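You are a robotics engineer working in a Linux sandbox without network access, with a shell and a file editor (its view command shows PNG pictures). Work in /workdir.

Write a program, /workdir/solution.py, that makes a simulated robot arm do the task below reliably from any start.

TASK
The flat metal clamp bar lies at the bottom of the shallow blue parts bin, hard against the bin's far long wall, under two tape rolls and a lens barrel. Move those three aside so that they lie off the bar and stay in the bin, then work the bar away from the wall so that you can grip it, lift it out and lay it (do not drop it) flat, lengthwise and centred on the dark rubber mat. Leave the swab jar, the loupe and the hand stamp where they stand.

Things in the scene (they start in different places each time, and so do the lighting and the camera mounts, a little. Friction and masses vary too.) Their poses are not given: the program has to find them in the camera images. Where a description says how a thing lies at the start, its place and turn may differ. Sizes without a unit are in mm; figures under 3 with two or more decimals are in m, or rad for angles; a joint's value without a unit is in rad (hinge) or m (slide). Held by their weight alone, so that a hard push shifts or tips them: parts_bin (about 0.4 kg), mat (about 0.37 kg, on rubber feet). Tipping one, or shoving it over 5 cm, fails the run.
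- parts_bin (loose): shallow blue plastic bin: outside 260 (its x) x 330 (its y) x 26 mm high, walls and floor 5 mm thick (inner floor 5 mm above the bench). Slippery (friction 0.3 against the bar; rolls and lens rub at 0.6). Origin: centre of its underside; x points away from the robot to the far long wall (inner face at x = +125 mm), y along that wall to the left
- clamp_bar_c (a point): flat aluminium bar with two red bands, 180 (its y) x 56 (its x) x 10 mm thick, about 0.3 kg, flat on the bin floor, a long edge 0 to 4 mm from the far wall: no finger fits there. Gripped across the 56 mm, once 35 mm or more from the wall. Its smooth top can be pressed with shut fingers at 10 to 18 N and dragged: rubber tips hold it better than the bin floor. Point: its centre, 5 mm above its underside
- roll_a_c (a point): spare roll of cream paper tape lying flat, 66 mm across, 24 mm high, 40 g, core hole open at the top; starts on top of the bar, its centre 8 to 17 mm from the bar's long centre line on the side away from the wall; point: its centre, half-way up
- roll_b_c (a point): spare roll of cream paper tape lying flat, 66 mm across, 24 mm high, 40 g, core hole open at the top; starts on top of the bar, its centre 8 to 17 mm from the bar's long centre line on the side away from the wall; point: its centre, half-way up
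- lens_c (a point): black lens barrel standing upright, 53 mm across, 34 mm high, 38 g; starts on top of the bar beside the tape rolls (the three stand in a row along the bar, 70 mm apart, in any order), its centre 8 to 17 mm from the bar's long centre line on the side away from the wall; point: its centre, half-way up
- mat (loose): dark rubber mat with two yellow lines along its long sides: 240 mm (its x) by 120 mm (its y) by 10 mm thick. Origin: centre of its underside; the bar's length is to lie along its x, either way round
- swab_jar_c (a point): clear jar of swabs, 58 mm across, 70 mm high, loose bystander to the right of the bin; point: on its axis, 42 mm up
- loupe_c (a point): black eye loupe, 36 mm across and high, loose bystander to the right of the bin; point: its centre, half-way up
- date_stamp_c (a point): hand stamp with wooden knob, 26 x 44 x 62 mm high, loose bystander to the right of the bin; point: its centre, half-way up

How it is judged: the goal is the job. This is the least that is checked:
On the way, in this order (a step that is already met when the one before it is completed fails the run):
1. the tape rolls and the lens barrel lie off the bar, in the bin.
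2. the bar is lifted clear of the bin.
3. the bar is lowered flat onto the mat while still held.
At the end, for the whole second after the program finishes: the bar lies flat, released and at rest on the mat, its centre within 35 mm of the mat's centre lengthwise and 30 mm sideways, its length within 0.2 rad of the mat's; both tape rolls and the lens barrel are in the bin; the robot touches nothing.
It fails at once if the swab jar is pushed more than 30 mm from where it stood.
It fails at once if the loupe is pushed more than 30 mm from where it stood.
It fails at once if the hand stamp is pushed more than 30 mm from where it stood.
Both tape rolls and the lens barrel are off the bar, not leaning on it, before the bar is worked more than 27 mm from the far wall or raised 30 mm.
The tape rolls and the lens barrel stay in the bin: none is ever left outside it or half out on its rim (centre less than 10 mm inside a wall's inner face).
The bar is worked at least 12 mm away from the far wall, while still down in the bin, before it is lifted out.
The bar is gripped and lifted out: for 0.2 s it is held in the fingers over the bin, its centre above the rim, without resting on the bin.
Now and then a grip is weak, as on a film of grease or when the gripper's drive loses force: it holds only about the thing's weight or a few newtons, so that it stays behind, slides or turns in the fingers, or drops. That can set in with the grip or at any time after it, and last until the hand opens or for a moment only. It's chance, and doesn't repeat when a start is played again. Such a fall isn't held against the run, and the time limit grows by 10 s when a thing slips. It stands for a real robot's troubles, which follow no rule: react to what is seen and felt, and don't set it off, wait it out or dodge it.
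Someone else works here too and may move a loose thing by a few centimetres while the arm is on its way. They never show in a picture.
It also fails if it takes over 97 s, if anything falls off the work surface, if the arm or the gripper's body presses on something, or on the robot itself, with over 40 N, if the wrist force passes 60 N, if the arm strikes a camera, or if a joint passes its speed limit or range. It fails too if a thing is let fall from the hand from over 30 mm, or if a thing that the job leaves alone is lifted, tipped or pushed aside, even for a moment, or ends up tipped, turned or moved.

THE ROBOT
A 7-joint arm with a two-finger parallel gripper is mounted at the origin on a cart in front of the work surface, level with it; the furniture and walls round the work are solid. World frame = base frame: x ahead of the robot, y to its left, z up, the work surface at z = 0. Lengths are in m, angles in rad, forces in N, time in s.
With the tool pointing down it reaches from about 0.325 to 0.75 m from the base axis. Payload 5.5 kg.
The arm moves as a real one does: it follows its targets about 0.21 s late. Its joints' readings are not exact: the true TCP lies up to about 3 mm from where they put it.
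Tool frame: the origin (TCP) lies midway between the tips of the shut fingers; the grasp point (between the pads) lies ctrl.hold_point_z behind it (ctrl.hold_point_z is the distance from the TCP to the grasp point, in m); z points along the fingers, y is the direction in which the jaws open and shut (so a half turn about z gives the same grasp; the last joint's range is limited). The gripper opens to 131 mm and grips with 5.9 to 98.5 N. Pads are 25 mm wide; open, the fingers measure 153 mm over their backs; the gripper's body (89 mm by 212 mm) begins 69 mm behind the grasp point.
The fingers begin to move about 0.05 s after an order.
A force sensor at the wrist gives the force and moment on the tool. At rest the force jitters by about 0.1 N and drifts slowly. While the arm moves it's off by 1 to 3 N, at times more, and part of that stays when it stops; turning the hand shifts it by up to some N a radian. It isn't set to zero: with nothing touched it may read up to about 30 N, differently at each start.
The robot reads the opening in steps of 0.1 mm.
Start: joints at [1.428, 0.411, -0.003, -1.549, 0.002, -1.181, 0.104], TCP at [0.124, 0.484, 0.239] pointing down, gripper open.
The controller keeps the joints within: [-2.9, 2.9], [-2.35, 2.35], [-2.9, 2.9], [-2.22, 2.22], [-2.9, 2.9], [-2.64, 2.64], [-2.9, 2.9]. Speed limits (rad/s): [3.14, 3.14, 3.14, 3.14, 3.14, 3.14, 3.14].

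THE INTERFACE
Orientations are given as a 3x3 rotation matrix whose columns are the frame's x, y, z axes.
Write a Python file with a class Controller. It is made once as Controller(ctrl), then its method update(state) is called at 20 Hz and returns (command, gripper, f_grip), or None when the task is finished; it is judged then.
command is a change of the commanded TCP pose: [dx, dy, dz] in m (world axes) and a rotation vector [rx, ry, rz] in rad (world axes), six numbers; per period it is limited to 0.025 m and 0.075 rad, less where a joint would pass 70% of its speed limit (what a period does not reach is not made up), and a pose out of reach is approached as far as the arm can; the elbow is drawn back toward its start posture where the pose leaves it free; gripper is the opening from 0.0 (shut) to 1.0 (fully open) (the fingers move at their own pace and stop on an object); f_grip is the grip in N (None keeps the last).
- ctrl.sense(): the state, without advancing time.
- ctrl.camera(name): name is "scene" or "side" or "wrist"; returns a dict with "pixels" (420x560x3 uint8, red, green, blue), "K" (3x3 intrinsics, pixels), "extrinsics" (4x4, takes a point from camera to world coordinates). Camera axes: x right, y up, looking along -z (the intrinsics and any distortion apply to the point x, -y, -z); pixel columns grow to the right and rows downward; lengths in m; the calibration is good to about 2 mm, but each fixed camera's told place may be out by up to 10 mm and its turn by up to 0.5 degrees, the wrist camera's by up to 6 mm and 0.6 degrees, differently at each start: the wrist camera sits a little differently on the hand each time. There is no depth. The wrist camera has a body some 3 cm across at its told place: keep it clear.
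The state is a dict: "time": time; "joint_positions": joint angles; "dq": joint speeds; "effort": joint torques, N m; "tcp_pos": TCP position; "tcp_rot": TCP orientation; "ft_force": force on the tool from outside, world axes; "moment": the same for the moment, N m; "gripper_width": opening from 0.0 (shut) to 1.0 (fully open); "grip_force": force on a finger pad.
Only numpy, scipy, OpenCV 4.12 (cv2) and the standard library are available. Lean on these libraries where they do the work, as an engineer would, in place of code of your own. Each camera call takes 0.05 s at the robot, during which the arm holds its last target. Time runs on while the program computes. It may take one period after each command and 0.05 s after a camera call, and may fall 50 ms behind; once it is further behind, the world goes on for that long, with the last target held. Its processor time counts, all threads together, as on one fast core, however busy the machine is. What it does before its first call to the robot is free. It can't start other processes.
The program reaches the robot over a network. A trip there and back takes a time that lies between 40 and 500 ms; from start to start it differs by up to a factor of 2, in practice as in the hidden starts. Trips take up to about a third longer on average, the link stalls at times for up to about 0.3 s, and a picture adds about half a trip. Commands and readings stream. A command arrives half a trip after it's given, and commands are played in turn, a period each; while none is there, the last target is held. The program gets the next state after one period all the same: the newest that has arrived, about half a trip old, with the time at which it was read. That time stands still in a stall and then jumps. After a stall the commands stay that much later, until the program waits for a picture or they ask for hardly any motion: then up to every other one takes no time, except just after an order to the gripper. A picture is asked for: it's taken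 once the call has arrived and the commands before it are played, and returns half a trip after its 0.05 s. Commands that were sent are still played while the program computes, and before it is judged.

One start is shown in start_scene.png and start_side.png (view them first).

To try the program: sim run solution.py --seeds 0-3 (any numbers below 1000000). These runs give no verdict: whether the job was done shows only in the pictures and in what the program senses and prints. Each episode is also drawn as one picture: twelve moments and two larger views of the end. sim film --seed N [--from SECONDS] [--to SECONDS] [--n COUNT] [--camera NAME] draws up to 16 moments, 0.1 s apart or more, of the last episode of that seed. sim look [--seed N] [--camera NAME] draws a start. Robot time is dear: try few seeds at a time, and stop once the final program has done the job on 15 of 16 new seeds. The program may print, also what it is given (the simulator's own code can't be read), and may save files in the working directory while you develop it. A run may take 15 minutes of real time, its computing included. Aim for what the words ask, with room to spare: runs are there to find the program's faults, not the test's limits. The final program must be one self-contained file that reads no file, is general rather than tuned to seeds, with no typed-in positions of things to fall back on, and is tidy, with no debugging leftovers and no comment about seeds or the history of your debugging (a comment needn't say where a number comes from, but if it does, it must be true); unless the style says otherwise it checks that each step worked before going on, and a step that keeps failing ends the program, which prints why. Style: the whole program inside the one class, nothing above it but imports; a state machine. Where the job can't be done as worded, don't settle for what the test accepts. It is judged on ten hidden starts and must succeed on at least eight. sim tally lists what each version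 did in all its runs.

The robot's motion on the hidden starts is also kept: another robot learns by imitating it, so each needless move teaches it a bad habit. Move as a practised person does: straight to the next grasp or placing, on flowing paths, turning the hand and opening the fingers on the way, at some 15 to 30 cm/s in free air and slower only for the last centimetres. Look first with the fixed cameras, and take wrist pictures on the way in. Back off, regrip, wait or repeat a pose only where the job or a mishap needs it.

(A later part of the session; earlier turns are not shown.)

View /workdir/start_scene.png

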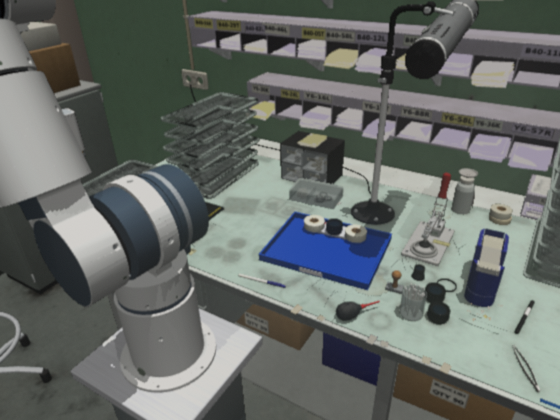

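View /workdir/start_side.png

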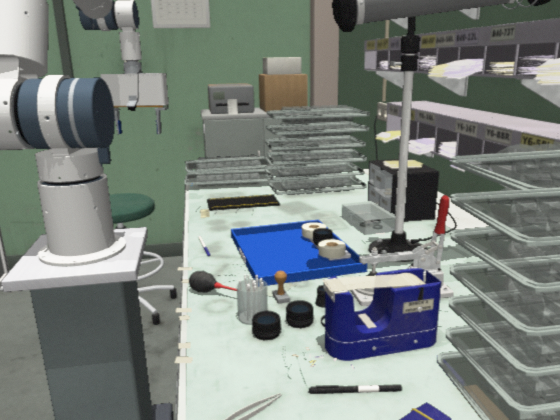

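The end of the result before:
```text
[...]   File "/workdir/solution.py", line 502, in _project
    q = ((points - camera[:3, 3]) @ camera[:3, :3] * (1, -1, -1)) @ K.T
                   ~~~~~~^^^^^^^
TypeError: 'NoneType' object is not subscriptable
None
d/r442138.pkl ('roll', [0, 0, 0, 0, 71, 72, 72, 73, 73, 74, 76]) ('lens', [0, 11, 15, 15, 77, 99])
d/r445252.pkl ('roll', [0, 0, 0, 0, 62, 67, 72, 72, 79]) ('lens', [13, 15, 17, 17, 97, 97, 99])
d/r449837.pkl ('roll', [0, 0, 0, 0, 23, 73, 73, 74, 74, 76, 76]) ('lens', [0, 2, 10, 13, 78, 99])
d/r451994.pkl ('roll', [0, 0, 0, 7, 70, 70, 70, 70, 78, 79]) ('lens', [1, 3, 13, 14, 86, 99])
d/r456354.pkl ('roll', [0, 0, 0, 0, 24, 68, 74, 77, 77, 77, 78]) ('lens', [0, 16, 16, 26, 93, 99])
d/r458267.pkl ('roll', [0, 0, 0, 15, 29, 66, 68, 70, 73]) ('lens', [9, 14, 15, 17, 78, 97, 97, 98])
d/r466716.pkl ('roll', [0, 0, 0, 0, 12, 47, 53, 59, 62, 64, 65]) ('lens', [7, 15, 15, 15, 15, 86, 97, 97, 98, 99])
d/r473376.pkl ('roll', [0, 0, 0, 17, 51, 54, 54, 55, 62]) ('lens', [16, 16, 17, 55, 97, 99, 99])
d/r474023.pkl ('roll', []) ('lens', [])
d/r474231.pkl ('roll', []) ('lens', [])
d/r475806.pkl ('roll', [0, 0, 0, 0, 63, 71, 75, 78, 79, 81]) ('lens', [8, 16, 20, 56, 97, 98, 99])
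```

```bash
cd /workdir; rm d/r474023.pkl d/r474231.pkl; echo 0 > k.txt; echo '[0.10,0.16,0.28,0.21,0.33,0.25]' > at.txt; cat solution.py devtail.py inj.py > dev.py; for s in 10 11 13 15 16 17; do sim run dev.py --seeds $s | grep -vE "drawn|1 run"| cut -c1-150; done
```

```text
seed 10: ran (39.5 s, 0.06 s of it while the program computed)
  peaks (forces smoothed over 0.04 s; joint_speed as a share of its limit): {'wrist_N': 18.25, 'joint_speed': 0.41}
  printed:
    drop at 0.1
    17.3 plan_bar bin[550, -70, -144] [('r', [-60, -26]), ('r', [-61, -108]), ('l', [-60, 60])]
    17.3 drag_bar bar[640, -111, 15, -142, 0, 0] inbin[95, -28] drag[-44, 6, 0] at[0, 8] zerr0.0 flat1
    23.4 plan_bar bin[550, -70, -147] [('r', [-60, -26]), ('r', [-61, -108]), ('l', [-60, 60])]
    23.4 grip_bar bar[600, -106, 15, -142, 0, 0] inbin[54, -28] drag[-44, 6, 0] at[0, 8] zerr-0.5 flat1
    24.9 carry_bar mat[409, 380, -12]
    26.3 find_bar
    31.0 plan_bar bin[550, -71, -149] [('r', [-60, -26]), ('l', [-61, 58]), ('r', [-62, -107])]
    31.0 grip_bar bar[582, -55, 15, -369, 0, 0] inbin[29, 20] drag[-44, 6, 0] at[0, 8] zerr-0.5 flat1
    32.9 carry_bar mat[394, 369, 2]
    35.1 lay_bar mat[395, 369, 3]
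    37.2 verify
    38.0 done mat[395, 368, 4] final[-2, 1, -10]
    tag 474023 visits {'inspect_bin': 4, 'move_item': 3, 'plan_bar': 3, 'grip_bar': 2, 'carry_bar': 2}
seed 11: ran (38.5 s, 0.13 s of it while the program computed)
  peaks (forces smoothed over 0.04 s; joint_speed as a share of its limit): {'wrist_N': 18.52, 'joint_speed': 0.43}
  printed:
    drop at 0.16
    16.8 plan_bar bin[518, 29, -193] [('r', [-58, 120]), ('r', [-60, -44]), ('l', [-59, 37])]
    16.8 drag_bar bar[617, 46, 15, -188, 0, 0] inbin[93, 36] drag[-41, 8, 0] at[0, 8] zerr0.0 flat1
    22.9 plan_bar bin[517, 30, -196] [('r', [-58, 120]), ('r', [-60, -44]), ('l', [-59, 37])]
    22.9 grip_bar bar[576, 54, 15, -189, 0, 0] inbin[53, 35] drag[-41, 8, 0] at[0, 8] zerr-0.5 flat1
    24.3 carry_bar mat[447, 374, 47]
    26.2 find_bar
    27.5 plan_bar bin[517, 27, -193] [('r', [-61, 121]), ('l', [-62, 35]), ('r', [-60, -44])]
    27.5 grip_bar bar[524, 246, 25, -1295, -217, -128] inbin[-35, 217] drag[-41, 8, 0] at[0, 8] zerr-0.5 flat0
    32.4 carry_bar mat[464, 381, 47]
    33.5 lay_bar mat[448, 383, 41]
    36.3 verify
    37.0 done mat[462, 382, 45] final[-17, 2, 3]
    tag 474231 visits {'inspect_bin': 4, 'move_item': 3, 'plan_bar': 3, 'grip_bar': 2, 'carry_bar': 2}
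seed 13: ran (38.68 s, 0.12 s of it while the program computed)
  peaks (forces smoothed over 0.04 s; joint_speed as a share of its limit): {'wrist_N': 19.97, 'joint_speed': 0.42}; upsets: ['mat was moved 32 mm at 
  printed:
    drop at 0.28
    16.6 plan_bar bin[553, 30, -20] [('r', [-60, 93]), ('r', [-60, -69]), ('l', [-60, 11])]
    16.6 drag_bar bar[647, 37, 15, -19, 0, 0] inbin[94, 9] drag[-42, 1, 0] at[0, 8] zerr0.0 flat1
    22.9 plan_bar bin[553, 30, -21] [('r', [-60, 93]), ('r', [-60, -69]), ('l', [-60, 11])]
    22.9 grip_bar bar[606, 38, 15, -23, 0, 0] inbin[53, 9] drag[-42, 1, 0] at[0, 8] zerr-0.5 flat1
    24.4 carry_bar mat[424, 346, 201]
    26.5 lay_bar mat[406, 326, 249]
    27.6 find_bar
    29.3 plan_bar bin[552, 26, -19] [('r', [-61, 95]), ('l', [-61, 23]), ('r', [-60, -69])]
    29.3 grip_bar bar[464, 250, 17, -1350, 183, -19] inbin[-92, 222] drag[-42, 1, 0] at[0, 6] zerr-0.5 flat0
    33.0 carry_bar mat[406, 325, 248]
    34.0 lay_bar mat[406, 325, 248]
    36.4 verify
    37.2 done mat[406, 325, 247] final[0, 3, 18]
    tag 458267 visits {'inspect_bin': 4, 'move_item': 3, 'plan_bar': 3, 'grip_bar': 2, 'carry_bar': 2, 'lay_bar': 2}
seed 15: ran (39.15 s, 0.11 s of it while the program computed)
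  peaks (forces smoothed over 0.04 s; joint_speed as a share of its limit): {'wrist_N': 19.21, 'joint_speed': 0.45}
  printed:
    drop at 0.21
    16.8 plan_bar bin[535, 68, -191] [('r', [-61, -106]), ('r', [-60, -23]), ('l', [-58, 57])]
    16.8 drag_bar bar[624, 24, 15, -192, 0, 0] inbin[96, -26] drag[-43, 8, 0] at[0, 8] zerr0.0 flat1
    22.9 plan_bar bin[534, 68, -190] [('r', [-61, -106]), ('r', [-60, -23]), ('l', [-58, 57])]
    22.9 grip_bar bar[581, 33, 15, -191, 0, 0] inbin[53, -26] drag[-43, 8, 0] at[0, 8] zerr-0.5 flat1
    24.3 carry_bar mat[449, 381, 101]
    26.3 find_bar
    27.7 plan_bar bin[531, 67, -192] [('l', [-62, 58]), ('r', [-63, -26]), ('r', [-61, -106])]
    27.7 grip_bar bar[506, 216, 36, -1145, 11, -7] inbin[-53, 141] drag[-43, 8, 0] at[0, 8] zerr-0.5 flat0
    32.8 carry_bar mat[443, 408, 145]
    33.9 lay_bar mat[443, 409, 137]
    36.8 verify
    37.5 done mat[443, 407, 145] final[-1, 2, -12]
    tag 480715 visits {'inspect_bin': 4, 'move_item': 3, 'plan_bar': 3, 'grip_bar': 2, 'carry_bar': 2}
seed 16: ran (38.18 s, 0.14 s of it while the program computed)
  peaks (forces smoothed over 0.04 s; joint_speed as a share of its limit): {'wrist_N': 23.24, 'joint_speed': 0.44}; upsets: ['mat was moved 20 mm at 
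  printed:
    drop at 0.33
    17.3 plan_bar bin[552, -9, -68] [('r', [-59, 45]), ('r', [-61, -114]), ('l', [-60, -32])]
    17.3 drag_bar bar[644, -52, 15, -83, 0, 0] inbin[95, -37] drag[-44, 4, 0] at[0, 8] zerr0.0 flat1
    23.5 plan_bar bin[551, -9, -74] [('r', [-59, 45]), ('r', [-61, -114]), ('l', [-60, -32])]
    23.5 grip_bar bar[604, -49, 15, -72, 0, 0] inbin[55, -36] drag[-44, 4, 0] at[0, 8] zerr-0.5 flat1
    25.1 carry_bar mat[434, 340, -150]
    27.4 lay_bar mat[451, 352, -230]
    28.0 find_bar
    28.6 plan_bar bin[550, -16, -68] [('r', [-61, 52]), ('r', [-61, -114]), ('l', [-60, -32])]
    28.6 grip_bar bar[453, 230, 10, -1585, 0, 0] inbin[-114, 239] drag[-44, 4, 0] at[0, 8] zerr-0.5 flat1
    30.9 carry_bar mat[451, 351, -229]
    31.9 lay_bar mat[451, 352, -231]
    35.8 verify
    36.5 done mat[450, 352, -229] final[1, 1, -9]
    tag 463044 visits {'inspect_bin': 4, 'move_item': 3, 'plan_bar': 3, 'grip_bar': 2, 'carry_bar': 2, 'lay_bar': 2}
seed 17: ran (39.81 s, 0.14 s of it while the program computed)
  peaks (forces smoothed over 0.04 s; joint_speed as a share of its limit): {'wrist_N': 19.32, 'joint_speed': 0.41}
  printed:
    drop at 0.25
    17.0 plan_bar bin[525, -51, -206] [('r', [-60, -22]), ('r', [-61, -105]), ('l', [-57, 54])]
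    17.0 drag_bar bar[613, -95, 15, -201, 0, 0] inbin[95, -25] drag[-41, 8, 0] at[0, 8] zerr0.0 flat1
    23.3 plan_bar bin[525, -51, -209] [('r', [-60, -22]), ('r', [-61, -105]), ('l', [-57, 54])]
    23.3 grip_bar bar[572, -87, 15, -216, 0, 0] inbin[54, -25] drag[-41, 8, 0] at[0, 8] zerr-0.5 flat1
    24.8 carry_bar mat[426, 224, -93]
    26.9 lay_bar mat[420, 239, -67]
    27.3 find_bar
    28.7 plan_bar bin[523, -51, -210] [('r', [-62, -25]), ('l', [-62, 58]), ('r', [-61, -105])]
    28.7 grip_bar bar[452, 111, 37, -1428, -15, 13] inbin[-103, 143] drag[-41, 8, 0] at[0, 8] zerr-0.5 flat0
    33.9 carry_bar mat[421, 238, -67]
    34.8 lay_bar mat[420, 239, -68]
    37.5 verify
    38.2 done mat[419, 238, -66] final[1, 2, 0]
    tag 450700 visits {'inspect_bin': 4, 'move_item': 3, 'plan_bar': 3, 'grip_bar': 2, 'carry_bar': 2, 'lay_bar': 2}
```

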